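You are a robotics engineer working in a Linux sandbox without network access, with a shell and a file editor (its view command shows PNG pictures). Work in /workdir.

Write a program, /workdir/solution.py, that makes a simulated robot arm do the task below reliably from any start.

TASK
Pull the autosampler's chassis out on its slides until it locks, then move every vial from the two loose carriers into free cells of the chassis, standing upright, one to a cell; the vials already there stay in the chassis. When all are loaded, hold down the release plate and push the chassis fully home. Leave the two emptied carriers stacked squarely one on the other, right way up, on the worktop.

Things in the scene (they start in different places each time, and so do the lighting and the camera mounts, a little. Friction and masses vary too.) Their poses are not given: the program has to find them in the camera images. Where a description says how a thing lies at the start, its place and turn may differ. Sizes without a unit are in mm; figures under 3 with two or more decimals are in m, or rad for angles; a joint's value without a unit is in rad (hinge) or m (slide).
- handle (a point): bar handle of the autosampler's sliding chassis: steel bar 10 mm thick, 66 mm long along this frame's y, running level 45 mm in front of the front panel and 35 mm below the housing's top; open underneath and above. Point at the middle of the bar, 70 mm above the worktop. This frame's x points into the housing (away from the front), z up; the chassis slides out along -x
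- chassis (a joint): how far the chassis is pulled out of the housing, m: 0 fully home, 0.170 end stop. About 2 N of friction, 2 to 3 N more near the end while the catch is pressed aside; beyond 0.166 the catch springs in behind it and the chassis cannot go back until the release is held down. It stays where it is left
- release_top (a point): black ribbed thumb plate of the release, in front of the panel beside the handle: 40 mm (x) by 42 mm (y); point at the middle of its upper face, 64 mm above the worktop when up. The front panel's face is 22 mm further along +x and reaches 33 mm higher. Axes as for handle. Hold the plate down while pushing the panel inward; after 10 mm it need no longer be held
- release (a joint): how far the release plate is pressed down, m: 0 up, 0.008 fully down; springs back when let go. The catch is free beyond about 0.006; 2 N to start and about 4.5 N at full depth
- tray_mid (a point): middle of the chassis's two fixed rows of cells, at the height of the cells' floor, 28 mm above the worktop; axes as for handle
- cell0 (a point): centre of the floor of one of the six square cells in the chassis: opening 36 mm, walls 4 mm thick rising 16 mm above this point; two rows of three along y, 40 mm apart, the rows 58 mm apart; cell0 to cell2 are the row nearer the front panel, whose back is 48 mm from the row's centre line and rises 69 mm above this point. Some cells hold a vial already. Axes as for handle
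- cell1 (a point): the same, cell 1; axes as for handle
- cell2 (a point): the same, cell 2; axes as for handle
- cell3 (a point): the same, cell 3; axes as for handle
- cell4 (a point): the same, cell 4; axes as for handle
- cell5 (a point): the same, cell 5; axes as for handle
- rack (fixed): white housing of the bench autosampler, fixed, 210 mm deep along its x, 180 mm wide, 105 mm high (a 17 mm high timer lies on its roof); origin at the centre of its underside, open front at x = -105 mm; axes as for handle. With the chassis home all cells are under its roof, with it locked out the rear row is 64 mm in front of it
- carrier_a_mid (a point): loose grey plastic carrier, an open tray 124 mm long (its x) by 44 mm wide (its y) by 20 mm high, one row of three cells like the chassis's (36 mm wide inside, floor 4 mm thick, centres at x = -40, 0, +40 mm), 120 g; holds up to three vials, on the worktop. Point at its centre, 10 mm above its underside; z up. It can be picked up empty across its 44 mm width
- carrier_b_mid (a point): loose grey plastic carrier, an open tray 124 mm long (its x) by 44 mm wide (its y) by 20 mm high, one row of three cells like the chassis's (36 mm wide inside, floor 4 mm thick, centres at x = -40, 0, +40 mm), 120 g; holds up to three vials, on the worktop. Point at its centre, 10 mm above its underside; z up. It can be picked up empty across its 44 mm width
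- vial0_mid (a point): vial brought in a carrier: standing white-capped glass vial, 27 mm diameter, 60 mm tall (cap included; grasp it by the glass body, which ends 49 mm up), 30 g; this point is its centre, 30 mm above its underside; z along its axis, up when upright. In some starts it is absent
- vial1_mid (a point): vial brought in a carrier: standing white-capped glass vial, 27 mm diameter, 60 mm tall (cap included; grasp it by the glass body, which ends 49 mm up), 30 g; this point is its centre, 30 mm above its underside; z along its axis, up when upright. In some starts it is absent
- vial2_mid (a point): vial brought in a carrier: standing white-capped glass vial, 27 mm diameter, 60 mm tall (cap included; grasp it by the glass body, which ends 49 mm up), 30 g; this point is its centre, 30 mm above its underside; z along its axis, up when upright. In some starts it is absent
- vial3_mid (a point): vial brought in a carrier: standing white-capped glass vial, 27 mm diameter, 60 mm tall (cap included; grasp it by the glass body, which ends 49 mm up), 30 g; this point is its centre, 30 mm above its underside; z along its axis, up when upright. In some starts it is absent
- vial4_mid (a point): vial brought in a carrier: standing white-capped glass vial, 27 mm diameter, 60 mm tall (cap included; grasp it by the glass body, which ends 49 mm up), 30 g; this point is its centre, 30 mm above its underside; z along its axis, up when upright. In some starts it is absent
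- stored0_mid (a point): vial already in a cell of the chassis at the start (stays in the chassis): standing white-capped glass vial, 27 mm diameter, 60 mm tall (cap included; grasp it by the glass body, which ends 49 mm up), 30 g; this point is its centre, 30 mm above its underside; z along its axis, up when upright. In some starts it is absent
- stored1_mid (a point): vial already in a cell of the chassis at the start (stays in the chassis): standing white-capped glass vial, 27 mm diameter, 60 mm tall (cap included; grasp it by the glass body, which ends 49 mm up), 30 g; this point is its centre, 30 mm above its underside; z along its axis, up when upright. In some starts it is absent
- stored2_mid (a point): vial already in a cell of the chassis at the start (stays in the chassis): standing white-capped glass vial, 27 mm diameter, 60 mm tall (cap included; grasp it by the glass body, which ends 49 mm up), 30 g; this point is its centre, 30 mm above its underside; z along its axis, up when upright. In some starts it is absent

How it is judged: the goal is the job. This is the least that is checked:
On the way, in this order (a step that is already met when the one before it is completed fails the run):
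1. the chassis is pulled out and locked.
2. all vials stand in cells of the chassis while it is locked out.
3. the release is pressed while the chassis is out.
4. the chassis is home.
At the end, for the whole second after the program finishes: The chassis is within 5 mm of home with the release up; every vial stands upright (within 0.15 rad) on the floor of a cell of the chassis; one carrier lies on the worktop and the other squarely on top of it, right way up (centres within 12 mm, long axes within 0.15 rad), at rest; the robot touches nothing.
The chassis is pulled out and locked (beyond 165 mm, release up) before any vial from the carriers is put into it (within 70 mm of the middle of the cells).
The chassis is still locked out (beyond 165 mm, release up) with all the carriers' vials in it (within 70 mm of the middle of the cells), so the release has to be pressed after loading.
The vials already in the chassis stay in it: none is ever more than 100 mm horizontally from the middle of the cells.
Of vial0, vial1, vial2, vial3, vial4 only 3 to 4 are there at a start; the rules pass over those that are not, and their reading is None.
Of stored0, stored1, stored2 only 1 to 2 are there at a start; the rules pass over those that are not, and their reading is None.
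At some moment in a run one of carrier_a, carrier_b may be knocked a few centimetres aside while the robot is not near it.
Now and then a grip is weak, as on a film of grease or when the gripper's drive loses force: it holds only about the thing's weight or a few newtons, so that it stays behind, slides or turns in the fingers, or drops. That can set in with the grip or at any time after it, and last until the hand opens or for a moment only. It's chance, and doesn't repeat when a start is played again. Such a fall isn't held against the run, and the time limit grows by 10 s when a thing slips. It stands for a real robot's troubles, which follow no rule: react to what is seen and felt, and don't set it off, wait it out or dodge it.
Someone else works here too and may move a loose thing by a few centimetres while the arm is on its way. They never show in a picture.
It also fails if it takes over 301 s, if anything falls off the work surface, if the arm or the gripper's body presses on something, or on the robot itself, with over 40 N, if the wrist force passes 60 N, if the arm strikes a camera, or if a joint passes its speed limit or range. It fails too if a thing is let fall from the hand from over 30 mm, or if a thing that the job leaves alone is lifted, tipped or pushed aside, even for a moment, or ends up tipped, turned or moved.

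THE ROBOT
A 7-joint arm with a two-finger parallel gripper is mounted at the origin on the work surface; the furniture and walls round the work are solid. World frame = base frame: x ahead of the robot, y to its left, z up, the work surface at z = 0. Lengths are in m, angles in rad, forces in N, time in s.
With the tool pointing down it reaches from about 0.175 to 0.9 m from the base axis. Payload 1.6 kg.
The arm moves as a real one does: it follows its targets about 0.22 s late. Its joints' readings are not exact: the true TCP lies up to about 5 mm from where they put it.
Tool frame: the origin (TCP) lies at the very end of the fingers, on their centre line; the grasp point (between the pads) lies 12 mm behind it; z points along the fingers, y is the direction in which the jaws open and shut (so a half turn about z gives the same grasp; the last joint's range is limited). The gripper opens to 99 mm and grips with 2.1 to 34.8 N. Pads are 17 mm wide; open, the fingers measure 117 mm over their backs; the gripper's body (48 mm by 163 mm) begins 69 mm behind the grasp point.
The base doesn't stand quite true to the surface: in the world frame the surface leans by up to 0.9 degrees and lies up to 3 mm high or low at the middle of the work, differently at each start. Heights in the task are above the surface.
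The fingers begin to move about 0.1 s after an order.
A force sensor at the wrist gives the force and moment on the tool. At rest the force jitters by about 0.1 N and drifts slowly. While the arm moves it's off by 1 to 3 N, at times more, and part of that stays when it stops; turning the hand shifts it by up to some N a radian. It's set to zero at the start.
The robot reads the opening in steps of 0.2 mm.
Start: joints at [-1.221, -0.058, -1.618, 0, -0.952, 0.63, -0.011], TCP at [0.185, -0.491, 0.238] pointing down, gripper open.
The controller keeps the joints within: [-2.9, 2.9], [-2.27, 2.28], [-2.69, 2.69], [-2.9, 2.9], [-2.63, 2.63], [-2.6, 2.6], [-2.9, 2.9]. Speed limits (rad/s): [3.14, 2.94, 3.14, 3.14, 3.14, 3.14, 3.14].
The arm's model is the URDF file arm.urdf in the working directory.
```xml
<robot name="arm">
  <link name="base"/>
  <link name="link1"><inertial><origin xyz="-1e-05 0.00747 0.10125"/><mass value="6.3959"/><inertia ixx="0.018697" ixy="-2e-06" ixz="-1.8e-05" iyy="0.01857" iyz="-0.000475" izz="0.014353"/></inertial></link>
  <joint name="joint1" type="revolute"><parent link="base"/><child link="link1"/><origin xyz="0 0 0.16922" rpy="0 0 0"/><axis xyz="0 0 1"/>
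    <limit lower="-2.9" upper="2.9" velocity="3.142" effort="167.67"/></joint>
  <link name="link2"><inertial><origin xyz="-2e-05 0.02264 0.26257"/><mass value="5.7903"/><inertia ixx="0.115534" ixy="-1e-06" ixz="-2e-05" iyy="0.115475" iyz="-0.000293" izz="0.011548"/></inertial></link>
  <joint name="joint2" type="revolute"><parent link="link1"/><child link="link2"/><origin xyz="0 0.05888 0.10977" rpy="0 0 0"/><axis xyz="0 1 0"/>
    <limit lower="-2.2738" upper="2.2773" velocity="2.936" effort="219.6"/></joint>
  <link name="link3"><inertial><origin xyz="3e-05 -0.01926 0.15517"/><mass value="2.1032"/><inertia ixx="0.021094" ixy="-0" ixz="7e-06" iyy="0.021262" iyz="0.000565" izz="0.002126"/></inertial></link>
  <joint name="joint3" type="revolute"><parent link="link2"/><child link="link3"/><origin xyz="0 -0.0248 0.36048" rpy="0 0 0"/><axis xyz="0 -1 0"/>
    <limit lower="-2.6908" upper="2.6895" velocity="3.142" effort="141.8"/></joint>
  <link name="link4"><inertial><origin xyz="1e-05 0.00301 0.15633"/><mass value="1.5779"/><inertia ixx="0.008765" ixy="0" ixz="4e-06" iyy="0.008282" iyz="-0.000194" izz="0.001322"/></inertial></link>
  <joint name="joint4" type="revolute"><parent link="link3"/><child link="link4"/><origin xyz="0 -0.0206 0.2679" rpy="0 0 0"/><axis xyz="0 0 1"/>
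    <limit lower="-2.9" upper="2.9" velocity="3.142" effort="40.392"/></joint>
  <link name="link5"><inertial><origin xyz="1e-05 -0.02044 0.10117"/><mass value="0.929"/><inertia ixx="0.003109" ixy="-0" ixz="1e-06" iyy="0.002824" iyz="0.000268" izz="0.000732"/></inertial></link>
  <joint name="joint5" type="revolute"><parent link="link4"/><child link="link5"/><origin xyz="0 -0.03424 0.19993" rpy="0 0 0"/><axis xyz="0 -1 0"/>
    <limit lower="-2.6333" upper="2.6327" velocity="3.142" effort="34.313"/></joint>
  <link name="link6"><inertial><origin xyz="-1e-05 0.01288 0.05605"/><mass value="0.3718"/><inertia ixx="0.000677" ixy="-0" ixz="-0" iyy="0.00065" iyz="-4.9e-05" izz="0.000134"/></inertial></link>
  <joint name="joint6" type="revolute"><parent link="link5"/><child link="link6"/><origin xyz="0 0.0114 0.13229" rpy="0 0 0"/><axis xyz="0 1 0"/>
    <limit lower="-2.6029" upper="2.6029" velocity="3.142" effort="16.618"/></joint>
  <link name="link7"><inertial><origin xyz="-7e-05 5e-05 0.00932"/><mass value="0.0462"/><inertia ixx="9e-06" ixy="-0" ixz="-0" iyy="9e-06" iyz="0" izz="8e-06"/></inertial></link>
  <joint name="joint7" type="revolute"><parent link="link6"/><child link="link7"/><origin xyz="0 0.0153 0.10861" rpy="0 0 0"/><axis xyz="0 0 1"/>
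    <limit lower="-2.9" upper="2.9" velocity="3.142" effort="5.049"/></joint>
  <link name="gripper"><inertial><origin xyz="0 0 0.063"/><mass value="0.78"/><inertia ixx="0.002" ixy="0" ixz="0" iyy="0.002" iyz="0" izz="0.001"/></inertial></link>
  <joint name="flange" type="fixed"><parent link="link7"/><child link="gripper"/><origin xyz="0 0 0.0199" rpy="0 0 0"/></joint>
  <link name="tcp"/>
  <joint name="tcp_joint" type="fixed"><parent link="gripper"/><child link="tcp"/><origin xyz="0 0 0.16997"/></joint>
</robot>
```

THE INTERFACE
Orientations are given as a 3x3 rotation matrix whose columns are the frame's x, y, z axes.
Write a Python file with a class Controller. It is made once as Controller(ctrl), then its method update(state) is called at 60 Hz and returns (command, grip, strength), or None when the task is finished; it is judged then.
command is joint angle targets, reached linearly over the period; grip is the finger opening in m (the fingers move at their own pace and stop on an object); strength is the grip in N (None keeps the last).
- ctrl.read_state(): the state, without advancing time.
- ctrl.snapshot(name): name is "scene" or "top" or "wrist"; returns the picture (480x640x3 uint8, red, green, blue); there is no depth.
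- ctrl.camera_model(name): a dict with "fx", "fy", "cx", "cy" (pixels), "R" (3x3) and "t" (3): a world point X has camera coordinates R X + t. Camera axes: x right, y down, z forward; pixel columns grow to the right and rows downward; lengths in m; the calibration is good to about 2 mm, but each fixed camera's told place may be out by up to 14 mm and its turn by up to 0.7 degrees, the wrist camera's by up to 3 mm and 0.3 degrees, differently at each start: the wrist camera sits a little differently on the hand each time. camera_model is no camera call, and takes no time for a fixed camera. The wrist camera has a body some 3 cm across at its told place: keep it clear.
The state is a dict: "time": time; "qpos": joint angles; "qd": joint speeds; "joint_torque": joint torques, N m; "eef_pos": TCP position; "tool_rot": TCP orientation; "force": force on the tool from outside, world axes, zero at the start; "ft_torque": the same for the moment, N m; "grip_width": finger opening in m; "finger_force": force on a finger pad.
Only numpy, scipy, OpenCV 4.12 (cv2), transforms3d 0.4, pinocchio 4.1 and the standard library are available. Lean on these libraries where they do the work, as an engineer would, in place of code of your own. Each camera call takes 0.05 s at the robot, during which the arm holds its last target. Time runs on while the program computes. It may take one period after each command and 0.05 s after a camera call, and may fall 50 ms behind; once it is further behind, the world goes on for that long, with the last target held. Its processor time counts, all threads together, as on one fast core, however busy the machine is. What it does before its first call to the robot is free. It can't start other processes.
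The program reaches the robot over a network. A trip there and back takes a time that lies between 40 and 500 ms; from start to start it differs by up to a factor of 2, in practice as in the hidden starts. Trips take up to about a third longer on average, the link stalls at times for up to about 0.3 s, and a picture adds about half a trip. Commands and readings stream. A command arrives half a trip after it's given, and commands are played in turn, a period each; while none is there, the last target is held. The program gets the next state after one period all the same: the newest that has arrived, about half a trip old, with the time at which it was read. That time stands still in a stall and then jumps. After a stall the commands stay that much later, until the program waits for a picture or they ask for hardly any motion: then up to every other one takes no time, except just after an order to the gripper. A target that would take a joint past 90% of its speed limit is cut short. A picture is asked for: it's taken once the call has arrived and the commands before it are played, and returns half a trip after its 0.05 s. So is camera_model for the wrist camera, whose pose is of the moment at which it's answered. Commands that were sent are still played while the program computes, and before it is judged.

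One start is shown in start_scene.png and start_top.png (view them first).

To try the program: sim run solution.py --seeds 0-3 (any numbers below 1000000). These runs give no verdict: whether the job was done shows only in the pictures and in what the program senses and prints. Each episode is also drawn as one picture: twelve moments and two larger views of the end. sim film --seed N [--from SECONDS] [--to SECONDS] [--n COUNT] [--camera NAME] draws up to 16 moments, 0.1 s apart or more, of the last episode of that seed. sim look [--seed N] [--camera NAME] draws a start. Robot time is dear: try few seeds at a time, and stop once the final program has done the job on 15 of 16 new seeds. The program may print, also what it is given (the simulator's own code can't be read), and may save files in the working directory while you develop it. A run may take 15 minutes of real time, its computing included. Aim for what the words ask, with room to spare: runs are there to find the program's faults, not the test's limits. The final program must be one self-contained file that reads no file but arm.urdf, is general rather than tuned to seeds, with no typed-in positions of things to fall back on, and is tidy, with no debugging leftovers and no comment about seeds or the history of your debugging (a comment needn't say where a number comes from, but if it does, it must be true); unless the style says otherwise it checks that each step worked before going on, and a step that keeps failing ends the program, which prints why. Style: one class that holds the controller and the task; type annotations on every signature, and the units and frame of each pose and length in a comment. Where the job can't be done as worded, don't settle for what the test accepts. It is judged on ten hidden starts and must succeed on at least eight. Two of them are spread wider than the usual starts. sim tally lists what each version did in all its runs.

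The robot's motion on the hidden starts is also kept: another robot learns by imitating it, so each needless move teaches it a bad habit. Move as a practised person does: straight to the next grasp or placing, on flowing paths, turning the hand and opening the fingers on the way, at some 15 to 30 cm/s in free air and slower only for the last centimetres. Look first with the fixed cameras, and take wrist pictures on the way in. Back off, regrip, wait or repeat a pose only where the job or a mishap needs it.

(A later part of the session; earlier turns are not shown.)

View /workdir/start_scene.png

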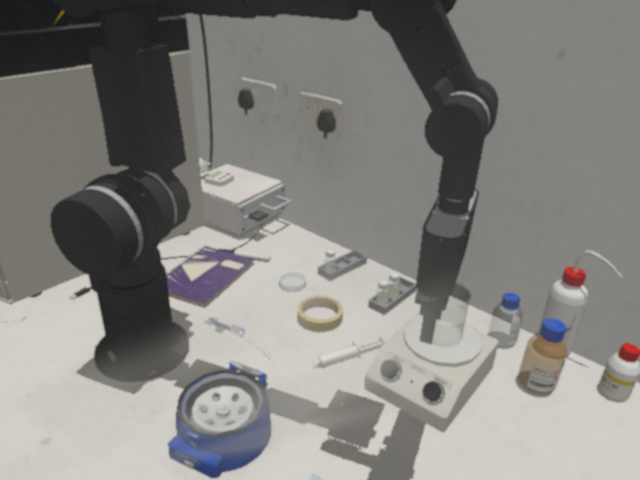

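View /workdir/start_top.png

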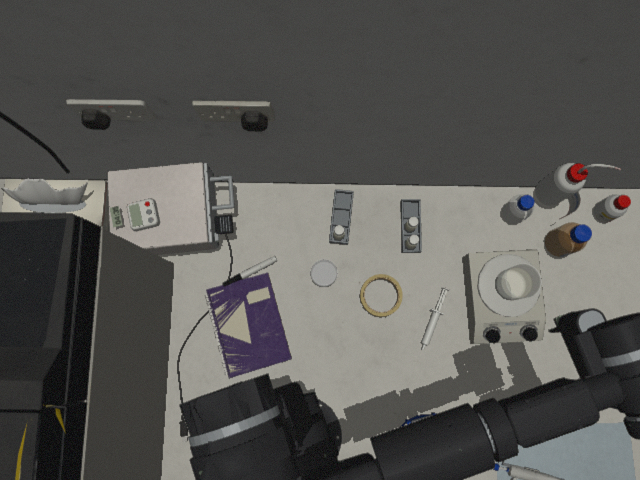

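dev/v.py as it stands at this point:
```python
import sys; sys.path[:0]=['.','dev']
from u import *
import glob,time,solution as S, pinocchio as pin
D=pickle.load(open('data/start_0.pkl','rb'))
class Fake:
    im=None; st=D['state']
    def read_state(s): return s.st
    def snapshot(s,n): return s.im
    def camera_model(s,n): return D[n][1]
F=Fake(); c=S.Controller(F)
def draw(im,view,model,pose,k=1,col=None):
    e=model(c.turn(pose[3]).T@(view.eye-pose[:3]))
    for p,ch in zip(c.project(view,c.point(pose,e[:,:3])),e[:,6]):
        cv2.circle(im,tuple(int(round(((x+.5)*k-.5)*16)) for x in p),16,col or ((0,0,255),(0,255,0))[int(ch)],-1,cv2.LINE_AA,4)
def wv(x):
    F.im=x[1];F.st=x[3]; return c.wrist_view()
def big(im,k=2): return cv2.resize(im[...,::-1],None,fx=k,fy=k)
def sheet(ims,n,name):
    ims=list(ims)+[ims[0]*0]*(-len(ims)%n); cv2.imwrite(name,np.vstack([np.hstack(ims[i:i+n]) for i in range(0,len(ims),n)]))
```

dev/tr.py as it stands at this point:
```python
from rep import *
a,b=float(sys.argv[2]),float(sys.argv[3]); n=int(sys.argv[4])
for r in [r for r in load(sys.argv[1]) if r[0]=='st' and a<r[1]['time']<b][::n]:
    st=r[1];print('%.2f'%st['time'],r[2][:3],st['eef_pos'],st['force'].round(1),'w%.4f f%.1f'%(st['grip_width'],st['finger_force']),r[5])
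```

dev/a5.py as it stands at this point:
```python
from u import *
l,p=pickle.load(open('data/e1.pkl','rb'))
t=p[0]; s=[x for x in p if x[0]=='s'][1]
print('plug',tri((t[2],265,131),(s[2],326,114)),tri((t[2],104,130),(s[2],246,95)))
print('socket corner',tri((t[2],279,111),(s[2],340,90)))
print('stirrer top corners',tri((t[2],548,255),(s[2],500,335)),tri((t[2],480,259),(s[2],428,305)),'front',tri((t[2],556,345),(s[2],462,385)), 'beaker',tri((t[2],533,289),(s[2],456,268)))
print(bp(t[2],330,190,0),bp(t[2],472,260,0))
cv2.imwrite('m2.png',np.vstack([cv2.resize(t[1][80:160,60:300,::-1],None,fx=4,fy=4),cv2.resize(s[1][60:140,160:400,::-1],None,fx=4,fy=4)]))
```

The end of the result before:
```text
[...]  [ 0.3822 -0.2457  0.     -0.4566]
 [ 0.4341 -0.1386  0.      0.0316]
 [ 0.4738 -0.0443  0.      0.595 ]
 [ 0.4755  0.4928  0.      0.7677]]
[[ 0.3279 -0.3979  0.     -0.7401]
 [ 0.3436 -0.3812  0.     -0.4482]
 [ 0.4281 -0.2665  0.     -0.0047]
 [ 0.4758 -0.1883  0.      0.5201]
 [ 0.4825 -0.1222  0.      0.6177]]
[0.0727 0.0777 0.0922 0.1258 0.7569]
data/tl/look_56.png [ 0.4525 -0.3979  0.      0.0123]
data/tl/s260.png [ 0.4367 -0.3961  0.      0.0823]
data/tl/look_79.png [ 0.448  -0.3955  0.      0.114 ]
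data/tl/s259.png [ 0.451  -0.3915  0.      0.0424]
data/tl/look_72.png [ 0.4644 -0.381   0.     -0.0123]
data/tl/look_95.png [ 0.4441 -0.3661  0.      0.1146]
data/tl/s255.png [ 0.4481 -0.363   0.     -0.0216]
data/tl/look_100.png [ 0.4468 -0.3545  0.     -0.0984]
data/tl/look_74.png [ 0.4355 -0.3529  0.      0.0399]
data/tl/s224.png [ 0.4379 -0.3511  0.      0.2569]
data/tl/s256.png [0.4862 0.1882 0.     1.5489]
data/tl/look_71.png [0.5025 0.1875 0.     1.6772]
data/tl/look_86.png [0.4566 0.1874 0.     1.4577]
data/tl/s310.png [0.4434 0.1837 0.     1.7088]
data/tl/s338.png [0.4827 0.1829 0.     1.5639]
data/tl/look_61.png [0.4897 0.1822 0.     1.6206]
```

```bash
cd /workdir; cat > dev/t4.py <<'E'
from v import *
ims=[]
for n in 's211 s291 s318 s267 s253 s317 s284 look_56 s260'.split():
    im=cv2.imread(f'data/tl/{n}.png')[...,::-1].copy(); v=c.make_view(im,D['top'][1])
    o=big(im,2); 
    ps=c.dark_patches(v,S.CARRIER_SIZE[:2],.02,3.0)
    for i,p in enumerate(ps): cv2.putText(o,str(i),tuple((c.project(v,p[:3])*2).astype(int)),0,.5,(0,0,255))
    ims.append(o[300:700,500:1160])
sheet(ims,3,'m1.png')
l,p1=pickle.load(open('data/e1.pkl','rb'))
t=p1[0]; s=[x for x in p1 if x[0]=='s'][1];w=[x for x in p1 if x[0]=='w'][0];w0=p1[1]
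print('bottle cap',tri((t[2],535,207),(s[2],518,271)),'brown',tri((t[2],590,238),(s[2],563,297)))
cv2.imwrite('m2.png',np.hstack([w0[1],w[1]])[...,::-1])
for z in (.14,.16,.18): print(z,bp(w[2],532,450,z),bp(w[2],601,440,z),bp(w[2],465,450,z))
E
python dev/t4.py
```

View /workdir/m1.png

```text
bottle cap [ 0.5161 -0.482   0.1016] brown [ 0.4445 -0.588   0.1237]
0.14 [ 0.3308 -0.4816  0.14  ] [ 0.3666 -0.501   0.14  ] [ 0.2994 -0.4567  0.14  ]
0.16 [ 0.333  -0.4635  0.16  ] [ 0.366  -0.4815  0.16  ] [ 0.3041 -0.4406  0.16  ]
0.18 [ 0.3353 -0.4455  0.18  ] [ 0.3655 -0.4619  0.18  ] [ 0.3087 -0.4245  0.18  ]
```

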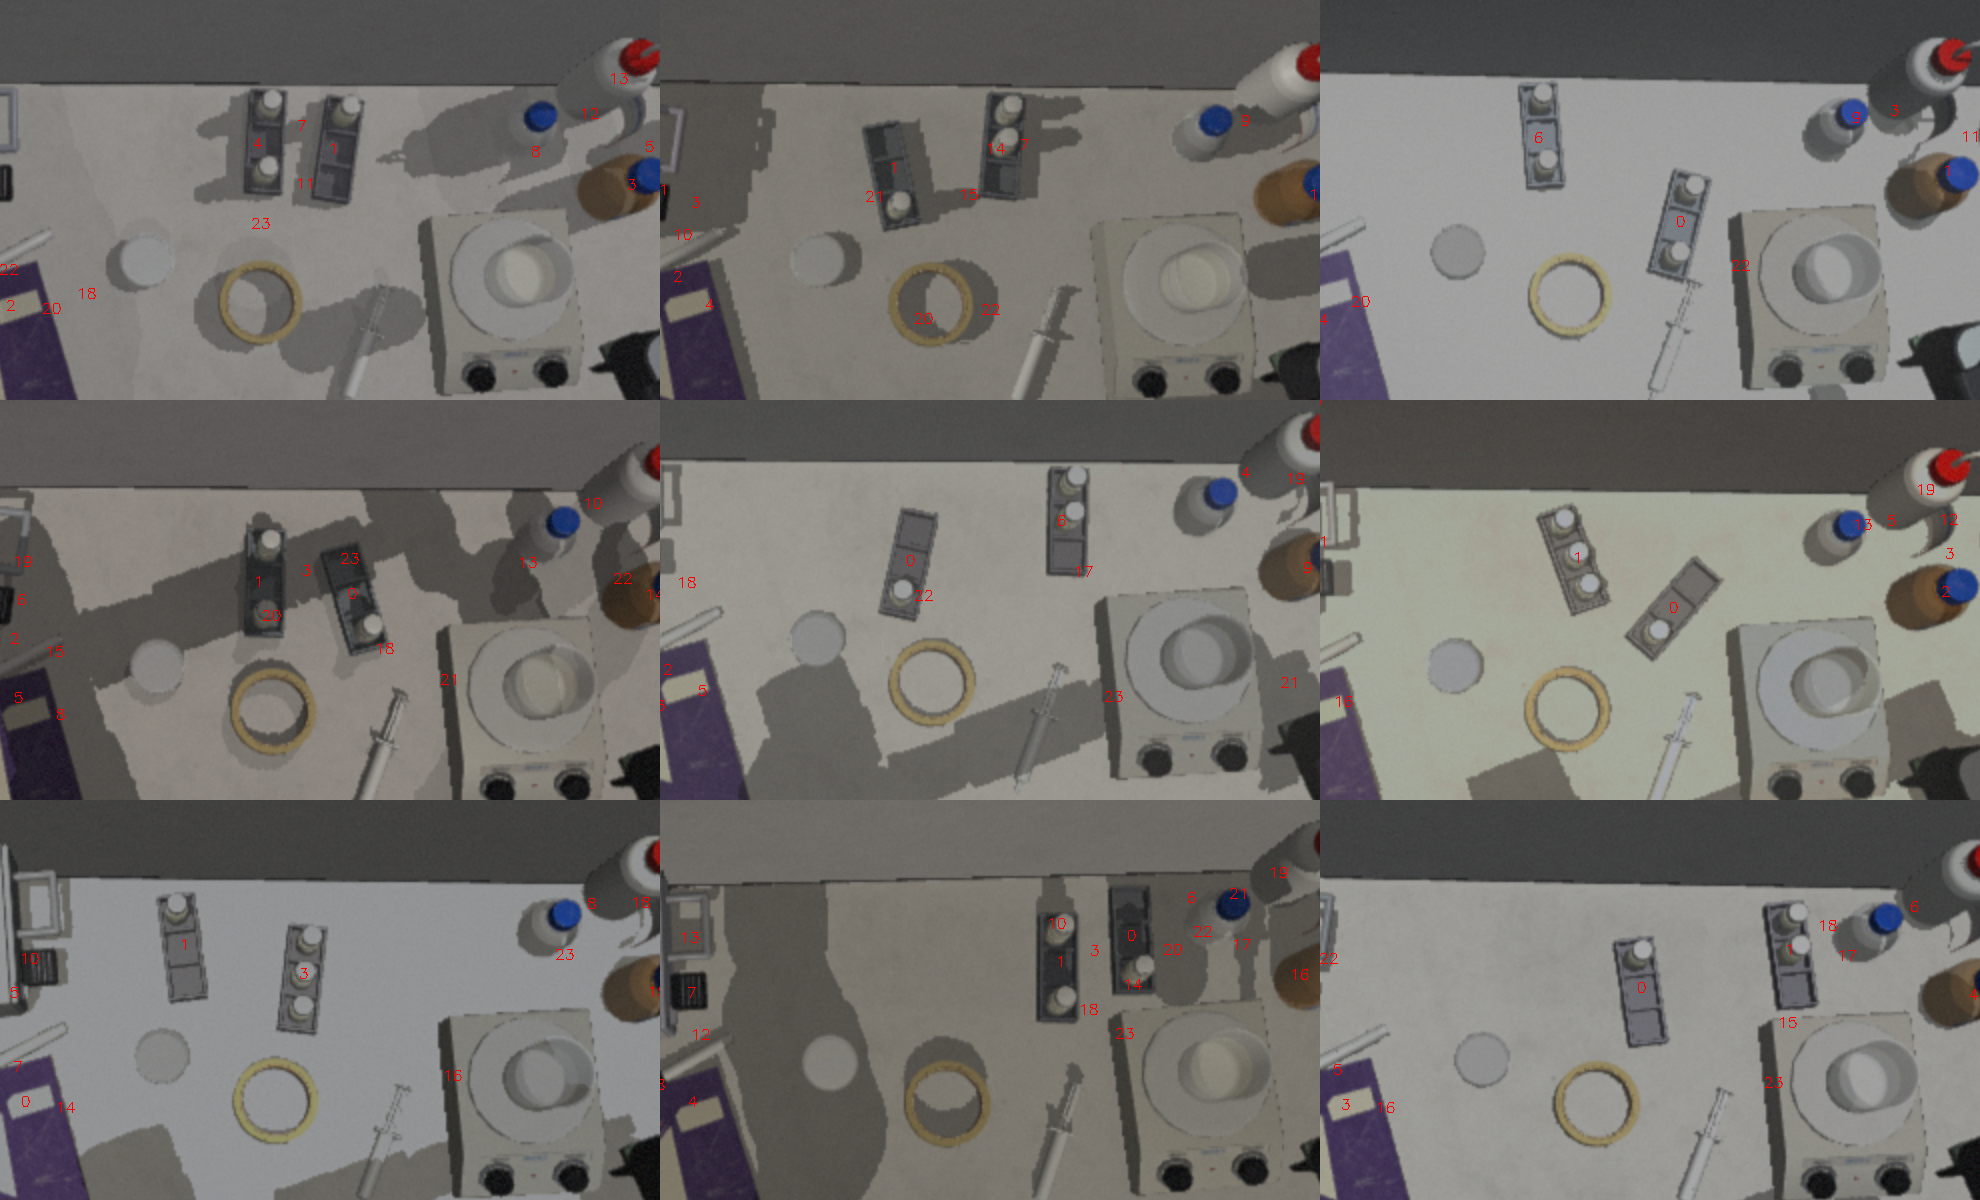

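```bash
cd /workdir; python dev/tr.py 4 11.55 12.4 2; python dev/tr.py 4 15.6 16.4 4; python dev/rep.py 2 | sed -n '/close_chassis/,$p'
```

View /workdir/m1.png

```text
11.57 [ 0.4586 -0.0856  0.0337] [ 0.4593 -0.0857  0.035 ] [ 1.2 -0.2  0.1] w0.0401 f0.0 empty_carrier/pick_vial/take/close/until
11.60 [ 0.4586 -0.0856  0.0337] [ 0.4593 -0.0857  0.035 ] [ 1.2 -0.1  0. ] w0.0345 f0.0 empty_carrier/pick_vial/take/close/until
11.63 [ 0.4586 -0.0856  0.0337] [ 0.4592 -0.0857  0.0348] [ 1.3 -0.1 -0.1] w0.0274 f0.0 empty_carrier/pick_vial/take/close/until
11.67 [ 0.4586 -0.0856  0.0346] [ 0.4593 -0.0857  0.0348] [0.8 0.2 3.9] w0.0265 f8.0 empty_carrier/place_vial/move
11.70 [ 0.4586 -0.0856  0.0355] [ 0.4594 -0.0857  0.0347] [0.5 0.  5.4] w0.0265 f8.0 empty_carrier/place_vial/move
11.73 [ 0.4586 -0.0856  0.0377] [ 0.4594 -0.0857  0.0347] [ 0.5 -0.   6.6] w0.0265 f8.0 empty_carrier/place_vial/move
11.77 [ 0.4586 -0.0856  0.0408] [ 0.4594 -0.0857  0.0347] [ 0.3 -0.1  7.2] w0.0265 f8.0 empty_carrier/place_vial/move
11.80 [ 0.4586 -0.0856  0.0448] [ 0.4595 -0.0857  0.0347] [ 0.3 -0.   7.2] w0.0265 f8.0 empty_carrier/place_vial/move
11.83 [ 0.4586 -0.0856  0.0497] [ 0.4595 -0.0857  0.0347] [ 2.  -0.8  0.7] w0.0265 f8.0 empty_carrier/place_vial/move
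11.87 [ 0.4586 -0.0856  0.0554] [ 0.4594 -0.0857  0.0346] [ 1.9 -0.4  0.7] w0.0268 f2.8 empty_carrier/place_vial/move
11.90 [ 0.4586 -0.0856  0.0621] [ 0.4592 -0.0856  0.0344] [ 1.3 -0.4  0.3] w0.0268 f1.9 empty_carrier/place_vial/move
11.94 [ 0.4586 -0.0856  0.0697] [ 0.4591 -0.0856  0.0343] [ 1.7 -0.4  0.3] w0.0268 f1.7 empty_carrier/place_vial/move
11.97 [ 0.4586 -0.0856  0.0781] [ 0.459  -0.0855  0.0343] [ 1.6 -0.3  0.4] w0.0268 f1.7 empty_carrier/place_vial/move
11.99 [ 0.4586 -0.0856  0.0873] [ 0.4588 -0.0854  0.0343] [ 1.8 -0.3 -0.1] w0.0268 f1.7 empty_carrier/place_vial/move
12.03 [ 0.4586 -0.0856  0.0967] [ 0.4582 -0.0851  0.0347] [ 1.7 -0.6 -0.4] w0.0268 f1.7 empty_carrier/place_vial/move
12.07 [ 0.4586 -0.0856  0.1059] [ 0.4575 -0.085   0.0359] [ 1.5 -0.1 -0.6] w0.0268 f1.7 empty_carrier/place_vial/move
12.10 [ 0.4586 -0.0856  0.1144] [ 0.4571 -0.085   0.0371] [ 1.4 -0.6 -0.7] w0.0268 f1.7 empty_carrier/place_vial/move
12.13 [ 0.4585 -0.0852  0.1219] [ 0.4568 -0.0851  0.0396] [ 1.3 -0.1 -1. ] w0.0268 f1.7 empty_carrier/place_vial/move
12.18 [ 0.4582 -0.0841  0.1285] [ 0.4567 -0.0852  0.044 ] [ 0.8  0.2 -0.6] w0.0265 f1.7 empty_carrier/place_vial/move
12.21 [ 0.4576 -0.0824  0.1341] [ 0.4569 -0.0853  0.0486] [ 0.7 -0.1 -0.7] w0.0265 f1.7 empty_carrier/place_vial/move
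12.24 [ 0.457  -0.0801  0.1389] [ 0.4571 -0.0853  0.054 ] [ 1.7  0.9 -0.9] w0.0242 f0.2 empty_carrier/place_vial/move
12.27 [ 0.4561 -0.0774  0.1429] [ 0.4574 -0.0854  0.0587] [ 1.8  0.6 -0.9] w0.0150 f0.0 empty_carrier/place_vial/move
12.31 [ 0.4561 -0.0774  0.1429] [ 0.4578 -0.0855  0.0673] [ 0.2 -0.3 -0.5] w0.0063 f0.0 empty_carrier/place_vial/look/arrive/until
12.34 [ 0.4561 -0.0774  0.1429] [ 0.4581 -0.0856  0.0749] [ 1.8 -0.2  0.8] w0.0031 f0.0 empty_carrier/place_vial/look/arrive/until
12.37 [ 0.4561 -0.0774  0.1429] [ 0.4584 -0.0856  0.0809] [ 2.2 -1.5  0.5] w0.0019 f0.0 empty_carrier/place_vial/look/arrive/until
15.62 [ 0.463  -0.0845  0.0337] [ 0.4636 -0.0846  0.0349] [ 1.1 -0.2  0.2] w0.0328 f0.0 empty_carrier/pick_vial/take/close/until
15.68 [ 0.463  -0.0845  0.0351] [ 0.4636 -0.0846  0.0347] [ 0.6 -0.3  4.3] w0.0265 f8.0 empty_carrier/place_vial/move
15.76 [ 0.463  -0.0845  0.0391] [ 0.4637 -0.0846  0.0347] [ 0.3 -0.1  7. ] w0.0265 f8.0 empty_carrier/place_vial/move
15.79 [ 0.463  -0.0845  0.0471] [ 0.4637 -0.0846  0.0347] [-0.  -0.2  7.5] w0.0265 f8.0 empty_carrier/place_vial/move
15.87 [ 0.463  -0.0845  0.0587] [ 0.4637 -0.0846  0.0347] [ 0.1 -0.2  7.3] w0.0265 f8.0 empty_carrier/place_vial/move
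15.95 [ 0.463  -0.0845  0.0738] [ 0.4637 -0.0846  0.0347] [ 0.8 -0.7  3.9] w0.0265 f8.0 empty_carrier/place_vial/move
15.98 [ 0.463  -0.0845  0.092 ] [ 0.4634 -0.0844  0.0348] [ 0.9 -0.4 -0.6] w0.0265 f8.0 empty_carrier/place_vial/move
16.07 [ 0.463  -0.0845  0.1102] [ 0.4619 -0.0839  0.0368] [ 0.6 -0.8 -0.8] w0.0265 f8.0 empty_carrier/place_vial/move
16.14 [ 0.4627 -0.0836  0.1253] [ 0.4612 -0.084   0.0414] [ 1.  -0.1 -1.2] w0.0265 f8.0 empty_carrier/place_vial/move
16.22 [ 0.4616 -0.0803  0.1366] [ 0.4622 -0.0845  0.05  ] [ 1.1 -0.3 -0.7] w0.0265 f8.0 empty_carrier/place_vial/move
16.28 [ 0.4598 -0.0747  0.1447] [ 0.4629 -0.0847  0.0582] [ 1.  -0.2 -0.8] w0.0265 f8.0 empty_carrier/place_vial/move
16.36 [ 0.4572 -0.0669  0.1502] [ 0.4626 -0.0844  0.0694] [ 1.   0.1 -1.6] w0.0265 f8.0 empty_carrier/place_vial/move
 42.67 close_chassis/move                                           [0.3984 0.0739 0.1537] w0.0201 prevpeak 1.9 [-0.2 -0.5  0. ]
 44.23 close_chassis/arrive/until                                   [ 0.4043 -0.0451  0.1261] w0.0201 prevpeak 2.6 [-0.4  0.3  0.3]
 44.69 close_chassis/press_release/feel                             [ 0.4046 -0.0367  0.0766] w0.0201 prevpeak 1.5 [-0.2  0.7 -0.5]
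 46.10 close_chassis/press_release/move                             [ 0.406  -0.036   0.0593] w0.0201 prevpeak 6.3 [-2.4  0.5  6.9]
 46.17 close_chassis/feel                                           [ 0.406  -0.036   0.0592] w0.0201 prevpeak 8.6 [-2.7  0.4  8.4]
 47.47 close_chassis/move                                           [ 0.4077 -0.0178  0.0594] w0.0201 prevpeak 12.1 [-2.8 -1.8  8.4]
 48.81 close_chassis/feel                                           [0.4205 0.116  0.0727] w0.0201 prevpeak 9.5 [-2.  -1.9  1.2]
 49.33 stack_carriers/see_carrier/move                              [0.4234 0.1367 0.0734] w0.0199 prevpeak 8.2 [-1.5 -8.3 -1.2]
 50.91 stack_carriers/see_carrier/look/arrive/until                 [ 0.4473 -0.0779  0.1096] w0.0449 prevpeak 12.0 [-0.   0.6  0.4]
 51.63 PIC wrist see_carrier
          fit carrier_edges locate_carrier [ 0.4513 -0.1474  0.0006 -0.1608] d [-16.4 -11.8   1.2   0. ] 0.15
          fit carrier_edges locate_carrier [ 0.4399 -0.0991 -0.0019 -0.1608] d [-27.7  36.5  -1.3   0. ] 0.70
 51.33 stack_carriers/see_carrier/move                              [ 0.4529 -0.1305  0.1051] w0.0600 prevpeak 1.5 [-0.3  0.6 -0.1]
 52.33 stack_carriers/see_carrier/look/arrive/until                 [ 0.4476 -0.1264  0.1036] w0.0600 prevpeak 0.8 [ 0.  -0.6 -1. ]
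 53.00 PIC wrist see_carrier
          fit carrier_edges locate_carrier [ 0.4392 -0.0991 -0.0012 -0.1638] d [-0.7 -0.   0.6 -3.1] 0.84
 52.74 stack_carriers/take/move                                     [ 0.4271 -0.0984  0.1044] w0.0600 prevpeak 1.6 [-0.7  0.1 -0.1]
 53.91 stack_carriers/take/arrive/until                             [ 0.4392 -0.0996  0.0446] w0.0600 prevpeak 2.1 [-0.1  0.2 -0.4]
 54.21 stack_carriers/take/close/until                              [ 0.4409 -0.0994  0.0106] w0.0600 prevpeak 1.3 [-0.4  0.1 -0.6]
 54.58 stack_carriers/set_on_lower/move                             [ 0.4434 -0.0997  0.0085] w0.0439 prevpeak 1.0 [-0.5  0.2  1.9]
 55.52 stack_carriers/set_on_lower/look/arrive/until                [ 0.4648 -0.1266  0.0631] w0.0439 prevpeak 11.7 [ 0.5  0.6 -1.7]
 56.35 PIC wrist set_on_lower
          fit carrier_edges set_on_lower [ 0.4901 -0.1654  0.0555 -0.2063] d [-0.8 -0.3  0.   3.1] 0.51
          fit carrier_edges locate_carrier [ 0.4935 -0.2375 -0.0025 -0.2124] d [-0.9  0.2 -1.3 -3.1] 0.77
 56.01 stack_carriers/set_on_lower/move                             [ 0.4931 -0.1646  0.0636] w0.0439 prevpeak 3.0 [-0.7  0.2 -1.4]
 57.39 stack_carriers/set_on_lower/until                            [ 0.4974 -0.2332  0.0446] w0.0439 prevpeak 3.3 [ 0.4 -0.2 -0.7]
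 57.78 stack_carriers/let_go/until                                  [ 0.4978 -0.2374  0.0278] w0.0439 prevpeak 1.9 [-0.2  0.6 -1.1]
 58.12 stack_carriers/see_carrier/move                              [ 0.4984 -0.2381  0.0271] w0.0556 prevpeak 10.9 [-0.3  0.9  0. ]
 58.85 stack_carriers/see_carrier/look/arrive/until                 [ 0.4952 -0.2374  0.0611] w0.0581 prevpeak 2.0 [-0.4  2.  -0.9]
 59.67 PIC wrist see_carrier
          fit carrier_edges locate_carrier [ 0.4951 -0.2376  0.0194 -0.2155] d [ 1.6 -0.1  1.9 -3.1] 0.84
 59.31                                                              [ 0.4807 -0.2349  0.121 ] w0.0600 prevpeak 2.2 [-0.4  0.5  0.7]
```

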